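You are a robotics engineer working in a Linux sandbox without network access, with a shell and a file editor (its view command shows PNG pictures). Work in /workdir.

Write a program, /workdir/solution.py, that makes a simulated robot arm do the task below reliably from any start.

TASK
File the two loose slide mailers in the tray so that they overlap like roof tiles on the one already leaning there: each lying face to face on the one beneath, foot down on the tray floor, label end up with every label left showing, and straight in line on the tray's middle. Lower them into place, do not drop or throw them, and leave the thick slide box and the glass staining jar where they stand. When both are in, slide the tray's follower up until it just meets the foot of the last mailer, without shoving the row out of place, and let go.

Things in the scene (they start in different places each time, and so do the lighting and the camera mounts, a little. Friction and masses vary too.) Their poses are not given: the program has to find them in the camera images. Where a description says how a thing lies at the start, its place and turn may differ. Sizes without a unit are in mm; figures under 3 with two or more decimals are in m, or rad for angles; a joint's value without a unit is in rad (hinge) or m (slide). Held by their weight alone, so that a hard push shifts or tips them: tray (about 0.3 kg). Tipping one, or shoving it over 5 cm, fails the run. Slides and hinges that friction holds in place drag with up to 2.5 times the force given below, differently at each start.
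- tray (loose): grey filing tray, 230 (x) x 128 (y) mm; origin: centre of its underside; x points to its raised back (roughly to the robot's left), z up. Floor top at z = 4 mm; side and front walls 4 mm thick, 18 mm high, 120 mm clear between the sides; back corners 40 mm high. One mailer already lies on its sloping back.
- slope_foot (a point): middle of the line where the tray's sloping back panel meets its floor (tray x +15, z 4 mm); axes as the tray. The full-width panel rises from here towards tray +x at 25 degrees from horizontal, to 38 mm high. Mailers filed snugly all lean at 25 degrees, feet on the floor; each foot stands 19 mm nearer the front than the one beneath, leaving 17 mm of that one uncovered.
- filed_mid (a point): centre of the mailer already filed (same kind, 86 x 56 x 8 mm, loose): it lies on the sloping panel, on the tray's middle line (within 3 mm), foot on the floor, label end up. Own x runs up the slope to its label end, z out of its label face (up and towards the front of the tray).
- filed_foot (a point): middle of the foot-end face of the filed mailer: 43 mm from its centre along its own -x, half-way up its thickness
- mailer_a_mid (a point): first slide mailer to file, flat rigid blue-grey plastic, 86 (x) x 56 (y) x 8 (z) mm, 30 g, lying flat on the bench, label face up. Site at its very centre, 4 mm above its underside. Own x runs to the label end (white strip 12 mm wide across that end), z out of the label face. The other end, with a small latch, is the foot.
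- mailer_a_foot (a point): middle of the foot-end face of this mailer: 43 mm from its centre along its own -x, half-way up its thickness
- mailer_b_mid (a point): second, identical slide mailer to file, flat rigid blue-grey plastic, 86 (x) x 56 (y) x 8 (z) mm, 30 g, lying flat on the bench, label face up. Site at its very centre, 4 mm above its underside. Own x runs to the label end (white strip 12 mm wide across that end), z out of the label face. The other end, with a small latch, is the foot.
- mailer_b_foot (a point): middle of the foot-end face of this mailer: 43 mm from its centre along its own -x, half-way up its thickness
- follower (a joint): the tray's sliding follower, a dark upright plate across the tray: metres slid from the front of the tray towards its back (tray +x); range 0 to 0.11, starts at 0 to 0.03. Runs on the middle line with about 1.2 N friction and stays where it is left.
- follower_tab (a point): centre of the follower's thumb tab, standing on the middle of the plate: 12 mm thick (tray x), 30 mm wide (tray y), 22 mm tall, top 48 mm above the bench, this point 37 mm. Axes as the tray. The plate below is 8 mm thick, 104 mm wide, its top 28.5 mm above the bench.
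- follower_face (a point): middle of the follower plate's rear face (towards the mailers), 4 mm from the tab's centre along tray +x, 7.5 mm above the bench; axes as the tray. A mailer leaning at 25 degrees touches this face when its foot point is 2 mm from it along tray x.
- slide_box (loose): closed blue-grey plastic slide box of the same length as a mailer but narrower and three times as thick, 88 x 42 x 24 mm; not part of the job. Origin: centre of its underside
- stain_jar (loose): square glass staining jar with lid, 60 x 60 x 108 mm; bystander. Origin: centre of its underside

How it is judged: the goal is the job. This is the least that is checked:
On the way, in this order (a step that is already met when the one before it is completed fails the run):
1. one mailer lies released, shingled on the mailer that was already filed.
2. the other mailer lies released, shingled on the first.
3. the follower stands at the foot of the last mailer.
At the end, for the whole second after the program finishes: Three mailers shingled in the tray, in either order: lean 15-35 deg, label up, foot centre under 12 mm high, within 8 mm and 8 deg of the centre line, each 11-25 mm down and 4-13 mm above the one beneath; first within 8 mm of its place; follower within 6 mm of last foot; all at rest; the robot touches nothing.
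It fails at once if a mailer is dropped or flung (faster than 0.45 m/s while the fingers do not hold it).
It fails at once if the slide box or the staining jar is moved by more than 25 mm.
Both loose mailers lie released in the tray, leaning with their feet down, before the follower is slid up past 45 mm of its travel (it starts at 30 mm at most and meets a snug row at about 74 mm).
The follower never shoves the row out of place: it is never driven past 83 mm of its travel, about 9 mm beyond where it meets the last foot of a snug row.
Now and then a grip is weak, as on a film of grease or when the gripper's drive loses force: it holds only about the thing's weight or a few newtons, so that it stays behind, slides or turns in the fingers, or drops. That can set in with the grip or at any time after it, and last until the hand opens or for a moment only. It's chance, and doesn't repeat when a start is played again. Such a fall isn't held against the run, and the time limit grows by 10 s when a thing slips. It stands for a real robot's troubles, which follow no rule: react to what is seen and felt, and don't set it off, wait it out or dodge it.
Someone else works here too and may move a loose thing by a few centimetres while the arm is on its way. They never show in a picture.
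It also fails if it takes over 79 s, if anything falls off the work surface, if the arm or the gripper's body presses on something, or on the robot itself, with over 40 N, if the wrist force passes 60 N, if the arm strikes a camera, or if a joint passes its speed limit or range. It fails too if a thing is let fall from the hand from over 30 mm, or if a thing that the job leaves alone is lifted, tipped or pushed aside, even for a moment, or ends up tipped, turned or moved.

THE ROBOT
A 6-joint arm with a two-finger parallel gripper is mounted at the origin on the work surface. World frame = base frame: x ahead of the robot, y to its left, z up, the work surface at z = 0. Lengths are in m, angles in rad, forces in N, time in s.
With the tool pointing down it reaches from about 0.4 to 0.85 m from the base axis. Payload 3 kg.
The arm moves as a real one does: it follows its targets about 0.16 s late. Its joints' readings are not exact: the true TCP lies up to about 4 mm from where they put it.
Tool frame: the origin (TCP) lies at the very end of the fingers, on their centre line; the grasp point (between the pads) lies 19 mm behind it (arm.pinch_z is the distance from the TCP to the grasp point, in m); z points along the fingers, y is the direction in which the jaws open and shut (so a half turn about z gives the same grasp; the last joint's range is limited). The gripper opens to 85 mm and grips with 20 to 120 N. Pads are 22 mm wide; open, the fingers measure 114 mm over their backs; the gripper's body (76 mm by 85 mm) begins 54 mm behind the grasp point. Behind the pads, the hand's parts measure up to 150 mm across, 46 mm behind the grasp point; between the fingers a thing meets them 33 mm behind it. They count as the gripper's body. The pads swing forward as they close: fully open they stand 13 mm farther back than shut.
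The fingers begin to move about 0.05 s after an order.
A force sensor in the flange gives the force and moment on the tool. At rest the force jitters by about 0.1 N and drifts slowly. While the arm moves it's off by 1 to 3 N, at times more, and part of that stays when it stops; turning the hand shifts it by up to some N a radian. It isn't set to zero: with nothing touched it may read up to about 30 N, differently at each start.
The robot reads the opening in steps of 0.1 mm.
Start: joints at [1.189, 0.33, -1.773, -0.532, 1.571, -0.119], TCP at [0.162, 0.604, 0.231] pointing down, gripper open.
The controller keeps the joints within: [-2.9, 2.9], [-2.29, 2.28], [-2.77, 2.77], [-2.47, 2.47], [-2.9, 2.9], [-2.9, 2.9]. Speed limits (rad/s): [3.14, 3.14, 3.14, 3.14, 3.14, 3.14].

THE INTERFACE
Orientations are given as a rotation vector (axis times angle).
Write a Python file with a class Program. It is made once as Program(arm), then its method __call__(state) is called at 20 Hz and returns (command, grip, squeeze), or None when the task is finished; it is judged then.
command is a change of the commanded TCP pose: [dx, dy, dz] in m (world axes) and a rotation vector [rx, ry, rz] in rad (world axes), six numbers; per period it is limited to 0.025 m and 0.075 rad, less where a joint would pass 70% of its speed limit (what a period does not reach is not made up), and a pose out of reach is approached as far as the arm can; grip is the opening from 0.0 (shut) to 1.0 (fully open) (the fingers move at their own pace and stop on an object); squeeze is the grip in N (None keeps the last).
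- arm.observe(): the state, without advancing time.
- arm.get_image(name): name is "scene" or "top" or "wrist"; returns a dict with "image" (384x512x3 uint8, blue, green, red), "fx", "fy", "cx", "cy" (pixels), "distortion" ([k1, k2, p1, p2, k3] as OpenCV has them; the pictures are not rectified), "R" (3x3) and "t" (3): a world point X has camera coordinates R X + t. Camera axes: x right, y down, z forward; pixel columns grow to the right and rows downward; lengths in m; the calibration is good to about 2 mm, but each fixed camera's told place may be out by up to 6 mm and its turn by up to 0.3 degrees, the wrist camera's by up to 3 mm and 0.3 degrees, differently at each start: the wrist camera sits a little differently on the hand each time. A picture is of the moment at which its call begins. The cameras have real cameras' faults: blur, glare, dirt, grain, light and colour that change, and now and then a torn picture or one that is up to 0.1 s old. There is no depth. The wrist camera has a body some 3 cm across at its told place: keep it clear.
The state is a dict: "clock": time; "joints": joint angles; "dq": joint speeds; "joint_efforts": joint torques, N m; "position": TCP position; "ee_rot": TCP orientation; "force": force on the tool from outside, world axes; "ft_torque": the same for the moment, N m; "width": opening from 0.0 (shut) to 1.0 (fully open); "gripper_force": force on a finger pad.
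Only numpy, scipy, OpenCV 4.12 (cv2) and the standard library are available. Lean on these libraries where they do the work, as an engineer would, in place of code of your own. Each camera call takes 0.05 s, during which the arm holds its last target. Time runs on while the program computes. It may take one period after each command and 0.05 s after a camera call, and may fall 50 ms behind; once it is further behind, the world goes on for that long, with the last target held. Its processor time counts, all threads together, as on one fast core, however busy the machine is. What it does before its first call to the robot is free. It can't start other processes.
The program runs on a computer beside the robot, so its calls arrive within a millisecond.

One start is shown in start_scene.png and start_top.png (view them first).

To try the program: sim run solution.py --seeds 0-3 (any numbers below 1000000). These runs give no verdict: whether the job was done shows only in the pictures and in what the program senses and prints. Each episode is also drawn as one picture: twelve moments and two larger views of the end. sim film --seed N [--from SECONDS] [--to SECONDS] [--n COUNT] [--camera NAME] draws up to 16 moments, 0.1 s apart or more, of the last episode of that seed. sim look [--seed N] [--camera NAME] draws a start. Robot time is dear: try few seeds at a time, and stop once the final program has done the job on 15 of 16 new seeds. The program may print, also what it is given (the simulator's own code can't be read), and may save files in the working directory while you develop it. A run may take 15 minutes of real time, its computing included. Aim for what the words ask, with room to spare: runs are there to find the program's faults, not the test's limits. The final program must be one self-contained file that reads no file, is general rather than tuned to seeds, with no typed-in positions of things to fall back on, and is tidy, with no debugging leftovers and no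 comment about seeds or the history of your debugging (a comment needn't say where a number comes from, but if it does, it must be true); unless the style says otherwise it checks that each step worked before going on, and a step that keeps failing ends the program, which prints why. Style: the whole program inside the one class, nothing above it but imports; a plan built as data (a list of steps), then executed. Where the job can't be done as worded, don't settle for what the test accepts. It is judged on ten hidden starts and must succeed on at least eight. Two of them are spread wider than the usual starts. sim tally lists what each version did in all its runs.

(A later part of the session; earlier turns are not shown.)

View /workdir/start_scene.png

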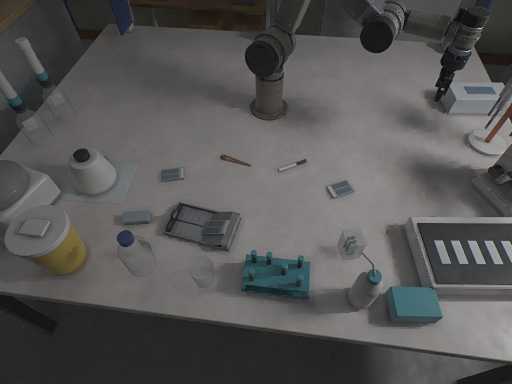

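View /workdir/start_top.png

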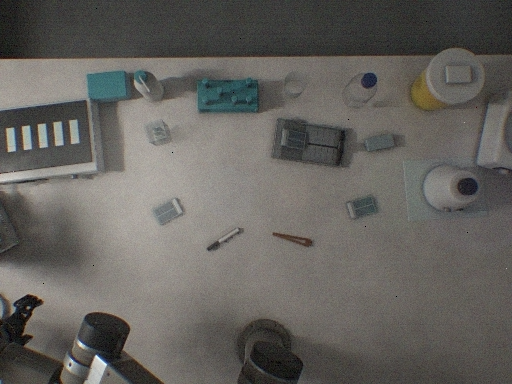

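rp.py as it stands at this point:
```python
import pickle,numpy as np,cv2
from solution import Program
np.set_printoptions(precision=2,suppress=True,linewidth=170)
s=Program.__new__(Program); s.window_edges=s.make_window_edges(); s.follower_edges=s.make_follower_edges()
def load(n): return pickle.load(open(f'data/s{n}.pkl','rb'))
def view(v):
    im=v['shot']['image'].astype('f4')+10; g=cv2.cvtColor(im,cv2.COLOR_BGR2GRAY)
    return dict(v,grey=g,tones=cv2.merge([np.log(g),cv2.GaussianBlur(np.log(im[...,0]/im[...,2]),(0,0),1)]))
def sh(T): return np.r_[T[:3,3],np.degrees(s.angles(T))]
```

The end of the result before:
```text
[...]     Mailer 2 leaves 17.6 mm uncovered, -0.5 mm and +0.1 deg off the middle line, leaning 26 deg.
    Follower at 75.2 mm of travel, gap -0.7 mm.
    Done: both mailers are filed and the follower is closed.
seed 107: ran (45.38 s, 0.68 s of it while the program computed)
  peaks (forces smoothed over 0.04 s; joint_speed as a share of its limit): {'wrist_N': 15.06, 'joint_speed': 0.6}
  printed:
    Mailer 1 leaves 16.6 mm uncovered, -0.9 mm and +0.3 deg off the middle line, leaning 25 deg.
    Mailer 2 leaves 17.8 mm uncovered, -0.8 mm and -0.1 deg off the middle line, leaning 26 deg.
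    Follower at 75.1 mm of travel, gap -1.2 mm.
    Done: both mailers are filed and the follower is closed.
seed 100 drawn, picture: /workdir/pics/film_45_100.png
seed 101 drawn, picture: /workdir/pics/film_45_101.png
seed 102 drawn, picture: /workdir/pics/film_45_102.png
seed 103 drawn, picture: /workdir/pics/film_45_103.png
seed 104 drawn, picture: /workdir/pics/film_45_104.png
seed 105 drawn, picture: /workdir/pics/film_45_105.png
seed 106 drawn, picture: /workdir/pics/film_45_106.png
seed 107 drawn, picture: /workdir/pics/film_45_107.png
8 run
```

```bash
cd /workdir; sim run solution.py --seeds 108-115 | tee f2.txt | grep -v drawn; python3 - <<'E'
import re,cv2,numpy as np
F=re.findall(r'seed (\d+) drawn, picture: (\S+)',open('f1.txt').read()+open('f2.txt').read()); a=[];b=[]
for n,f in F:
    I=cv2.imread(f); c=I[675:1000,190:430].copy(); cv2.putText(c,n,(2,15),0,.5,(0,0,255)); a.append(c)
    d=np.vstack([I[60:200,0:300],I[510:650,900:1200]]); d=cv2.resize(d,None,fx=1.6,fy=1.6); cv2.putText(d,n,(2,15),0,.5,(0,0,255)); b.append(d)
cv2.imwrite('m.png',np.vstack([np.hstack(a[:8]),np.hstack(a[8:])])); cv2.imwrite('m2.png',np.vstack([np.hstack(b[i:i+4]) for i in range(0,16,4)]))
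E
sim tally | tail -30
```

View /workdir/m.png

View /workdir/m2.png

```text
seed 108: ran (47.23 s, 0.62 s of it while the program computed)
  peaks (forces smoothed over 0.04 s; joint_speed as a share of its limit): {'wrist_N': 17.72, 'joint_speed': 0.49}; upsets: ['mailer_a was moved 27 mm at 7.1 s']
  printed:
    Mailer 1 leaves 17.8 mm uncovered, -0.6 mm and -0.2 deg off the middle line, leaning 26 deg.
    Mailer 2 leaves 16.3 mm uncovered, -0.6 mm and -0.0 deg off the middle line, leaning 26 deg.
    Follower at 74.0 mm of travel, gap 0.1 mm.
    Done: both mailers are filed and the follower is closed.
seed 109: ran (49.54 s, 0.64 s of it while the program computed)
  peaks (forces smoothed over 0.04 s; joint_speed as a share of its limit): {'wrist_N': 17.12, 'joint_speed': 0.48}
  printed:
    Mailer 1 leaves 16.8 mm uncovered, -0.7 mm and +0.2 deg off the middle line, leaning 26 deg.
    Mailer 2 leaves 16.6 mm uncovered, -0.6 mm and +0.4 deg off the middle line, leaning 26 deg.
    Follower at 75.4 mm of travel, gap -0.0 mm.
    Done: both mailers are filed and the follower is closed.
seed 110: stopped at 33.06 s: the arm or the gripper's body pressed on something with over 40 N (arm upper on table_c0) (33.06 s, 1.16 s of it while the program computed)
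  peaks (forces smoothed over 0.04 s; joint_speed as a share of its limit): {'wrist_N': 19.33, 'joint_speed': 0.68}
  printed:
    Mailer 1 leaves 16.5 mm uncovered, -0.8 mm and +0.2 deg off the middle line, leaning 26 deg.
seed 111: ran (44.53 s, 0.68 s of it while the program computed)
  peaks (forces smoothed over 0.04 s; joint_speed as a share of its limit): {'wrist_N': 15.11, 'joint_speed': 0.59}
  printed:
    Mailer 1 leaves 16.6 mm uncovered, -0.6 mm and +0.2 deg off the middle line, leaning 26 deg.
    Mailer 2 leaves 17.1 mm uncovered, -0.7 mm and +0.0 deg off the middle line, leaning 26 deg.
    Follower at 74.5 mm of travel, gap 0.3 mm.
    Done: both mailers are filed and the follower is closed.
seed 112: ran (44.91 s, 0.76 s of it while the program computed)
  peaks (forces smoothed over 0.04 s; joint_speed as a share of its limit): {'wrist_N': 17.56, 'joint_speed': 0.63}
  printed:
    Mailer 1 leaves 16.6 mm uncovered, -0.7 mm and -0.0 deg off the middle line, leaning 26 deg.
    Mailer 2 leaves 16.9 mm uncovered, -0.9 mm and +0.2 deg off the middle line, leaning 25 deg.
    Follower at 75.0 mm of travel, gap -0.2 mm.
    Done: both mailers are filed and the follower is closed.
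seed 113: stopped at 89.00 s: out of time (89.0 s, 14.69 s of it while the program computed)
  peaks (forces smoothed over 0.04 s; joint_speed as a share of its limit): {'wrist_N': 17.26, 'joint_speed': 0.69}
  printed:
    13.0 s: 'pick mailer 1' failed: the mailer slipped from the fingers
    Mailer 1 leaves 17.2 mm uncovered, -0.9 mm and +0.2 deg off the middle line, leaning 26 deg.
    35.3 s: 'find mailer 2' failed: no loose mailer lying label up can be seen
    59.0 s: 'find mailer 2' failed: no loose mailer lying label up can be seen
    82.4 s: 'find mailer 2' failed: no loose mailer lying label up can be seen
seed 114: ran (47.86 s, 0.71 s of it while the program computed)
  peaks (forces smoothed over 0.04 s; joint_speed as a share of its limit): {'wrist_N': 18.5, 'joint_speed': 0.57}
  printed:
    Mailer 1 leaves 17.3 mm uncovered, -0.8 mm and -0.5 deg off the middle line, leaning 26 deg.
    Mailer 2 leaves 16.8 mm uncovered, -0.8 mm and -0.1 deg off the middle line, leaning 25 deg.
    Follower at 75.1 mm of travel, gap -1.1 mm.
    Done: both mailers are filed and the follower is closed.
seed 115: ran (47.33 s, 0.68 s of it while the program computed)
  peaks (forces smoothed over 0.04 s; joint_speed as a share of its limit): {'wrist_N': 16.83, 'joint_speed': 0.48}
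  printed:
    Mailer 1 leaves 17.0 mm uncovered, -0.8 mm and -0.3 deg off the middle line, leaning 27 deg.
    Mailer 2 leaves 17.1 mm uncovered, -0.8 mm and -0.2 deg off the middle line, leaning 25 deg.
    Follower at 74.0 mm of travel, gap 0.2 mm.
    Done: both mailers are filed and the follower is closed.
8 run
versions 1-6: 12 runs
version 7, dev.py: 1 runs, on seeds 3; peak wrist force 52 N, highest fall 0 mm, largest shift of a thing to be left alone 0 mm
version 8, dev.py: 1 runs, on seeds 3; peak wrist force 34 N, highest fall 0 mm, largest shift of a thing to be left alone 0 mm
version 9, dev.py: 5 runs, on seeds 2-6; peak wrist force 31 N, highest fall 0 mm, largest shift of a thing to be left alone 0 mm
version 10, dev.py: 1 runs, on seeds 8; peak wrist force 30 N, highest fall 63 mm, largest shift of a thing to be left alone 0 mm
version 11, dev.py: 2 runs, on seeds 9-10; peak wrist force 34 N, highest fall 78 mm, largest shift of a thing to be left alone 0 mm
version 12, dev.py: 1 runs, on seeds 11; peak wrist force 22 N, highest fall 42 mm, largest shift of a thing to be left alone 0 mm
version 13, dev.py: 2 runs, on seeds 8-9; peak wrist force 42 N, highest fall 69 mm, largest shift of a thing to be left alone 0 mm
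version 14, dev.py: 2 runs, on seeds 12-13; peak wrist force 31 N, highest fall 95 mm, largest shift of a thing to be left alone 0 mm
version 15, dev.py: 8 runs, on seeds 14-21; peak wrist force 24 N, highest fall 0 mm, largest shift of a thing to be left alone 0 mm
version 16, dev.py: 1 runs, on seeds 3; peak wrist force 21 N, highest fall 0 mm, largest shift of a thing to be left alone 0 mm
version 17, dev.py: 1 runs, on seeds 3; peak wrist force 41 N, highest fall 0 mm, largest shift of a thing to be left alone 0 mm
version 18, solution.py as it stands: 16 runs, on seeds 100-115; peak wrist force 25 N, highest fall 0 mm, largest shift of a thing to be left alone 0 mm
```

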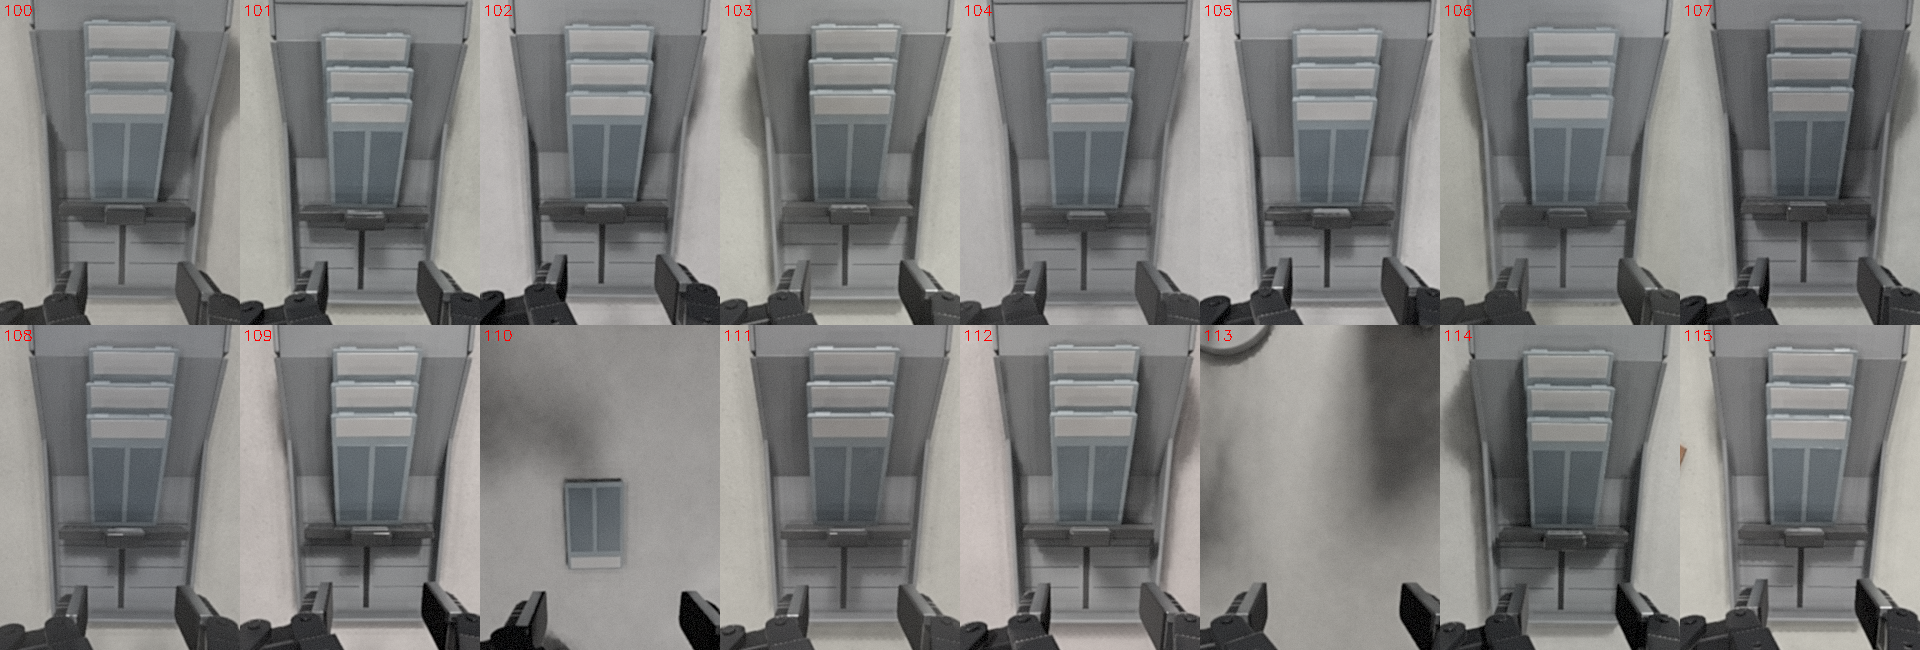

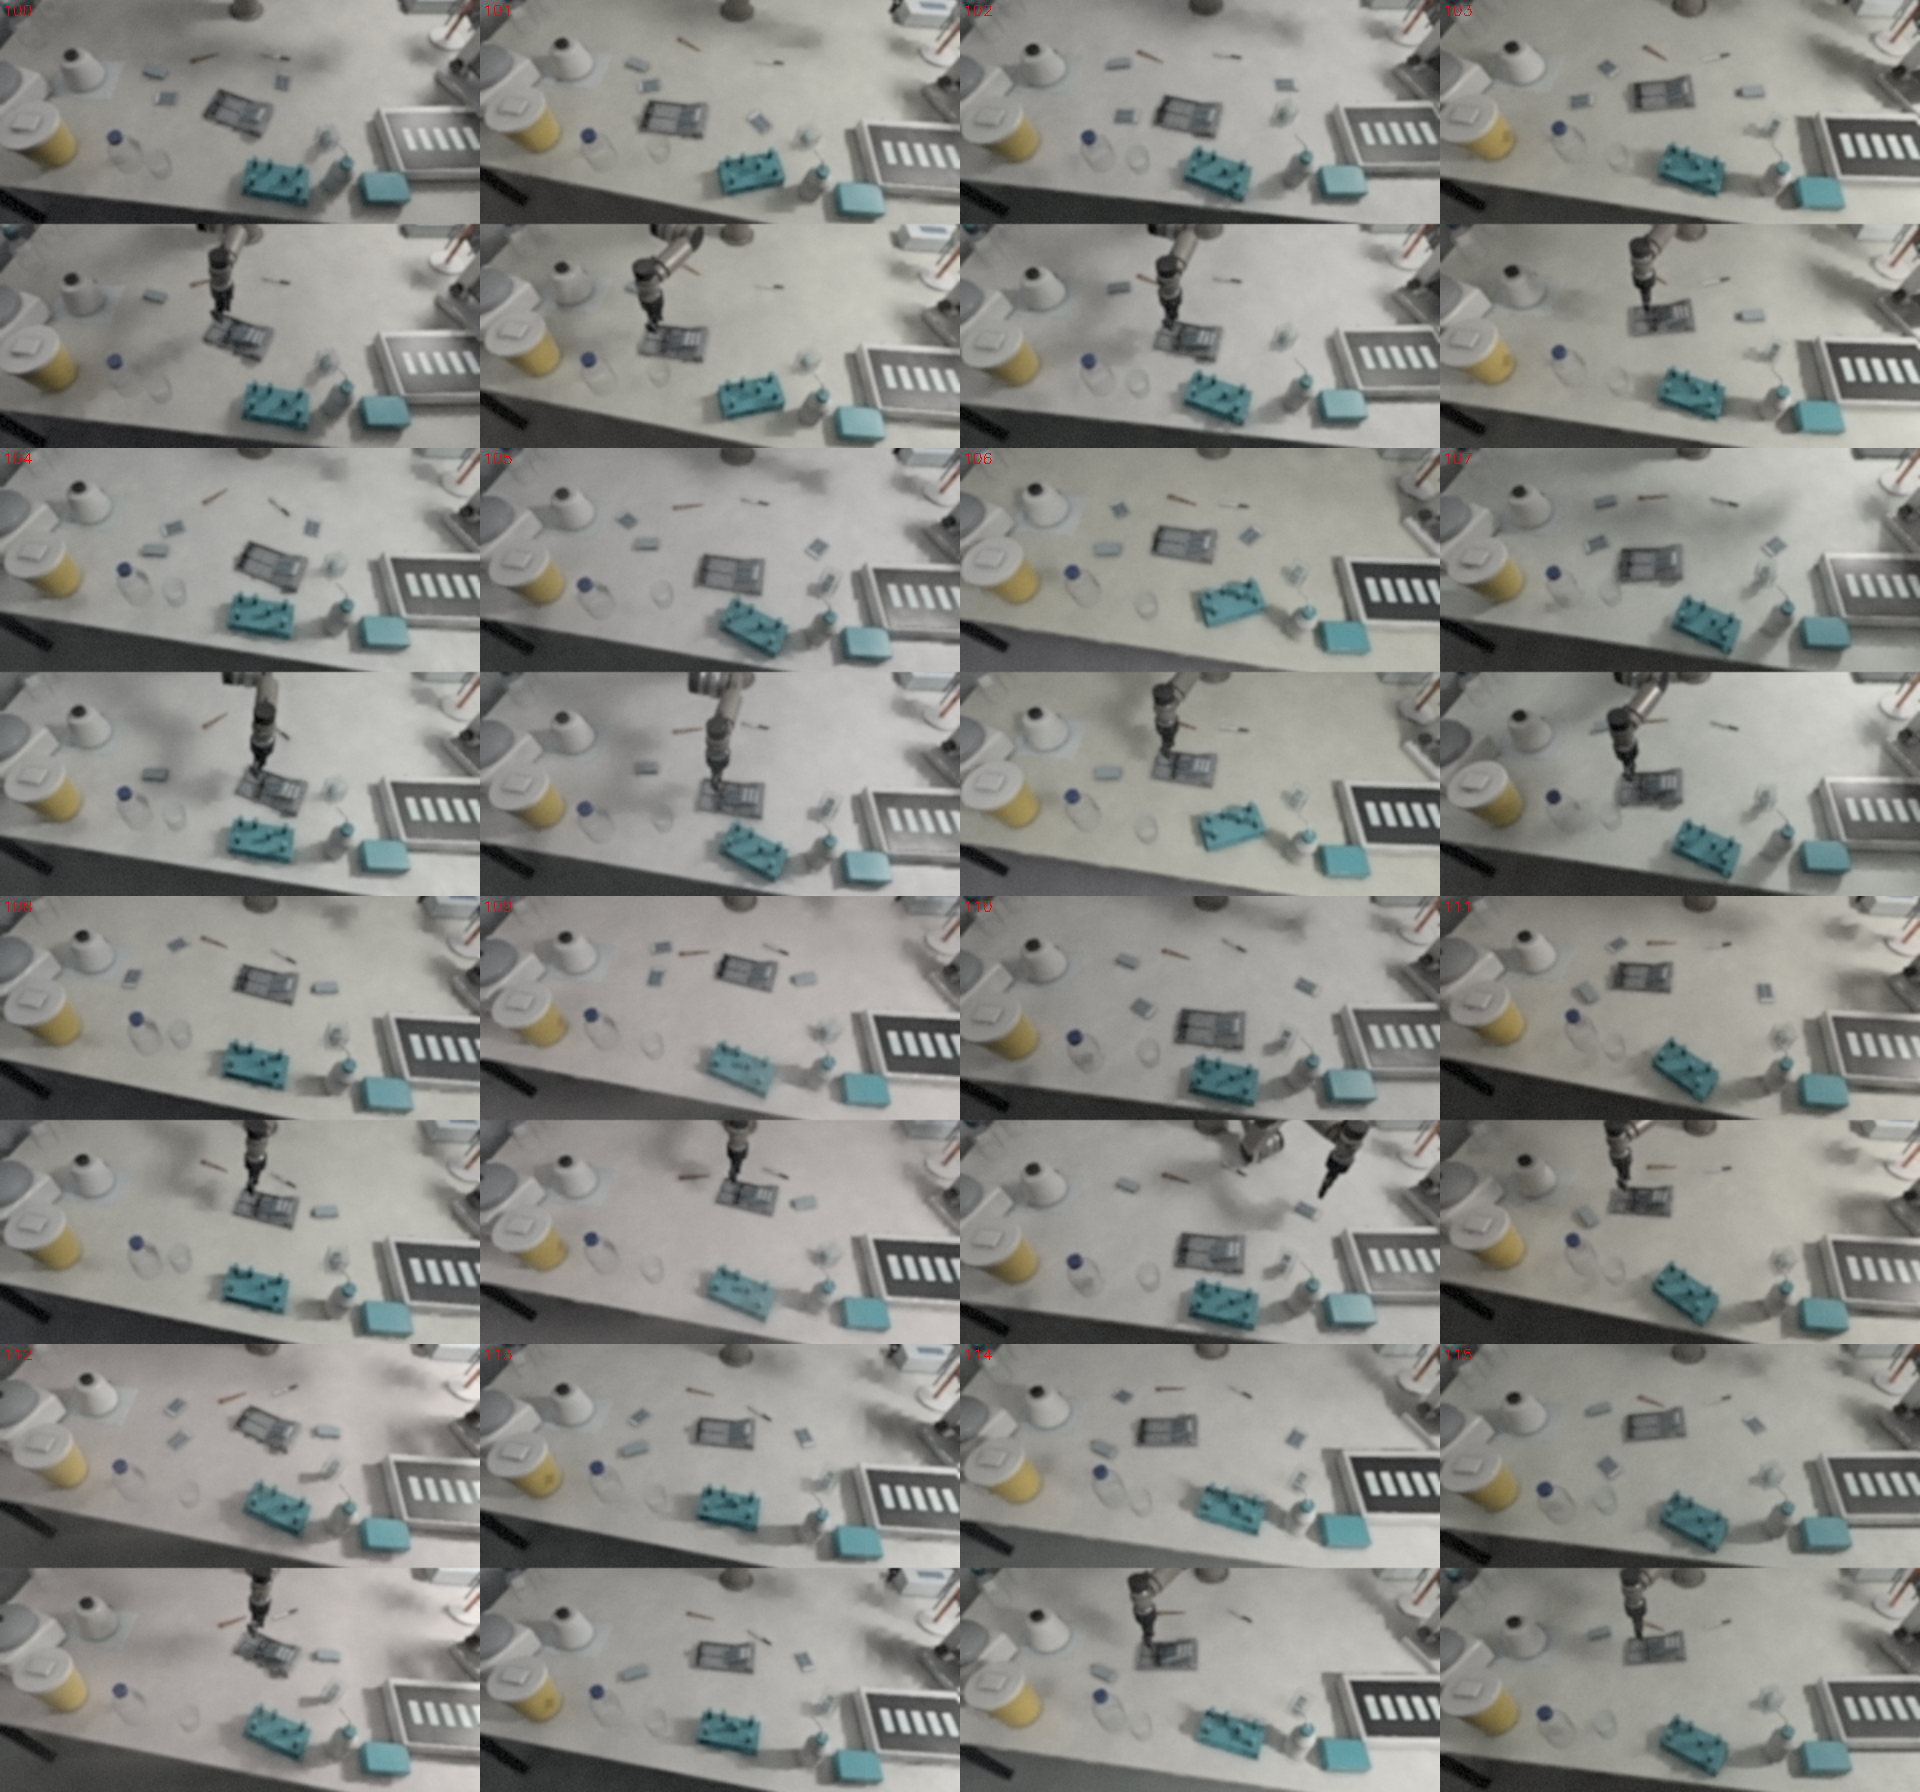

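```bash
cd /workdir; sim film --seed 110 --from 21 --to 33 --n 12; cat > probe2.py <<'E'
import pickle,os
class Program:
    def __init__(s,arm): s.arm=arm
    def __call__(s,st):
        t=os.urandom(4).hex(); pickle.dump({c:[s.arm.get_image(c) for _ in range(3)] for c in('top','scene')},open(f'data/t{t}.pkl','wb')); print('REC',t)
E
(sim run probe2.py --seeds 110;sim run probe2.py --seeds 113; sim run probe2.py --seeds 3;sim run probe2.py --seeds 8)| awk '/^seed [0-9]+:/{s=$2; sub(":","",s)} /REC/{print "mv data/t"$2".pkl data/top"s".pkl"}' | sh
cat > t8.py <<'E'
from rp import *
class A:
    def __init__(a,d): a.d=d; a.i=0
    def observe(a): return dict(position=np.zeros(3),ee_rot=np.zeros(3),width=1)
    def get_image(a,c): a.i+=1; return a.d[c][a.i%3]
def views(n):
    s.arm=A(pickle.load(open(f'data/top{n}.pkl','rb'))); s.held=None; return s.look('top',3),s.look('scene',3)
if __name__=='__main__':
  out=[]
  for n in (110,113,3,8):
    v,w=views(n); print(n)
    for k,(a,h) in enumerate(s.search(v,s.WINDOW_PATCHES,s.turns((550,0,8),12),600,3,8,30)):
        if 330<np.hypot(*h[:2,3])<880:
            b,h=s.search_windows(v,s.turns(h[:3,3],6),12)[0]
            if b>.45 or 250<h[1,3]<400: print('  ',k,round(a,2),round(b,2),'scene %.2f'%s.search_windows(w,s.turns(h[:3,3],6),25)[0][0],h[:2,3])
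    if n>100: out.append(np.hstack([cv2.resize(s.arm.d['top'][0]['image'][90:250,110:420],None,fx=3,fy=3,interpolation=cv2.INTER_CUBIC),cv2.resize(s.arm.d['scene'][0]['image'][120:280,110:420],None,fx=3,fy=3,interpolation=cv2.INTER_CUBIC)]))
  cv2.imwrite('m.png',np.vstack(out))
E
python3 t8.py; cp $(ls -t pics/film*|grep -v -E '_(3|8|113)\.png'|head -1) m2.png; ls -t pics | head -3
```

View /workdir/m.png

View /workdir/m2.png

```text
picture: /workdir/pics/part_0_110.png
110
   0 0.9 0.82 scene 0.70 [ 625.03 -187.11]
   1 0.75 0.65 scene 0.36 [ 496.29 -673.75]
   2 0.74 0.58 scene 0.75 [455.43 406.2 ]
   4 0.67 0.27 scene 0.19 [130.99 353.63]
   5 0.65 0.49 scene 0.44 [720.26 274.3 ]
   6 0.62 0.52 scene 0.50 [ 411.46 -333.67]
   13 0.55 0.53 scene 0.40 [579.39 508.19]
   14 0.54 0.56 scene 0.52 [707.67 -22.35]
   18 0.51 0.56 scene 0.50 [707.2  116.41]
   23 0.48 0.49 scene 0.38 [679.   523.35]
   28 0.47 0.52 scene 0.42 [650.75 -18.24]
113
   0 0.85 0.86 scene 0.86 [ 475.58 -323.2 ]
   1 0.77 0.64 scene 0.26 [ 510.94 -664.74]
   3 0.68 0.58 scene 0.74 [433.29 331.17]
   5 0.61 0.5 scene 0.53 [645.45 394.77]
   9 0.58 0.58 scene 0.47 [594.58 493.86]
   12 0.55 0.48 scene 0.51 [ 645.48 -313.05]
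   16 0.54 0.5 scene 0.51 [ 624.33 -275.46]
   18 0.51 0.54 scene 0.34 [782.57 172.55]
   19 0.51 0.49 scene 0.48 [453.65  73.16]
   22 0.5 0.54 scene 0.45 [514.12  84.24]
3
   0 0.84 0.8 scene 0.85 [ 506.3  -372.42]
   1 0.73 0.66 scene 0.32 [ 504.64 -674.44]
   3 0.68 0.7 scene 0.70 [542.63 330.03]
   6 0.59 0.51 scene 0.42 [ 400.17 -346.51]
   7 0.58 0.65 scene 0.44 [517.84 -60.27]
   8 0.57 0.63 scene 0.48 [571.45 -58.65]
   23 0.49 0.5 scene 0.42 [ 521.5 -196.5]
   24 0.48 0.57 scene 0.50 [589.17 488.83]
   25 0.48 0.49 scene 0.44 [ 591.37 -216.18]
   29 0.47 0.55 scene 0.47 [721.47 310.65]
8
   0 0.89 0.89 scene 0.89 [ 591.81 -387.66]
   2 0.73 0.64 scene 0.36 [ 499.95 -676.32]
   3 0.72 0.76 scene 0.71 [390.83 254.24]
   4 0.68 0.47 scene 0.54 [ 452.86 -318.58]
   5 0.67 0.46 scene 0.50 [ 462.6  -369.05]
   16 0.53 0.52 scene 0.45 [582.37 158.26]
   17 0.52 0.56 scene 0.51 [598.13 490.29]
   22 0.51 0.56 scene 0.39 [795.68  71.65]
   26 0.5 0.49 scene 0.47 [831.11 163.89]
   28 0.49 0.53 scene 0.49 [619.4  302.58]
part_0_110.png
film_53_115.png
film_53_114.png
```

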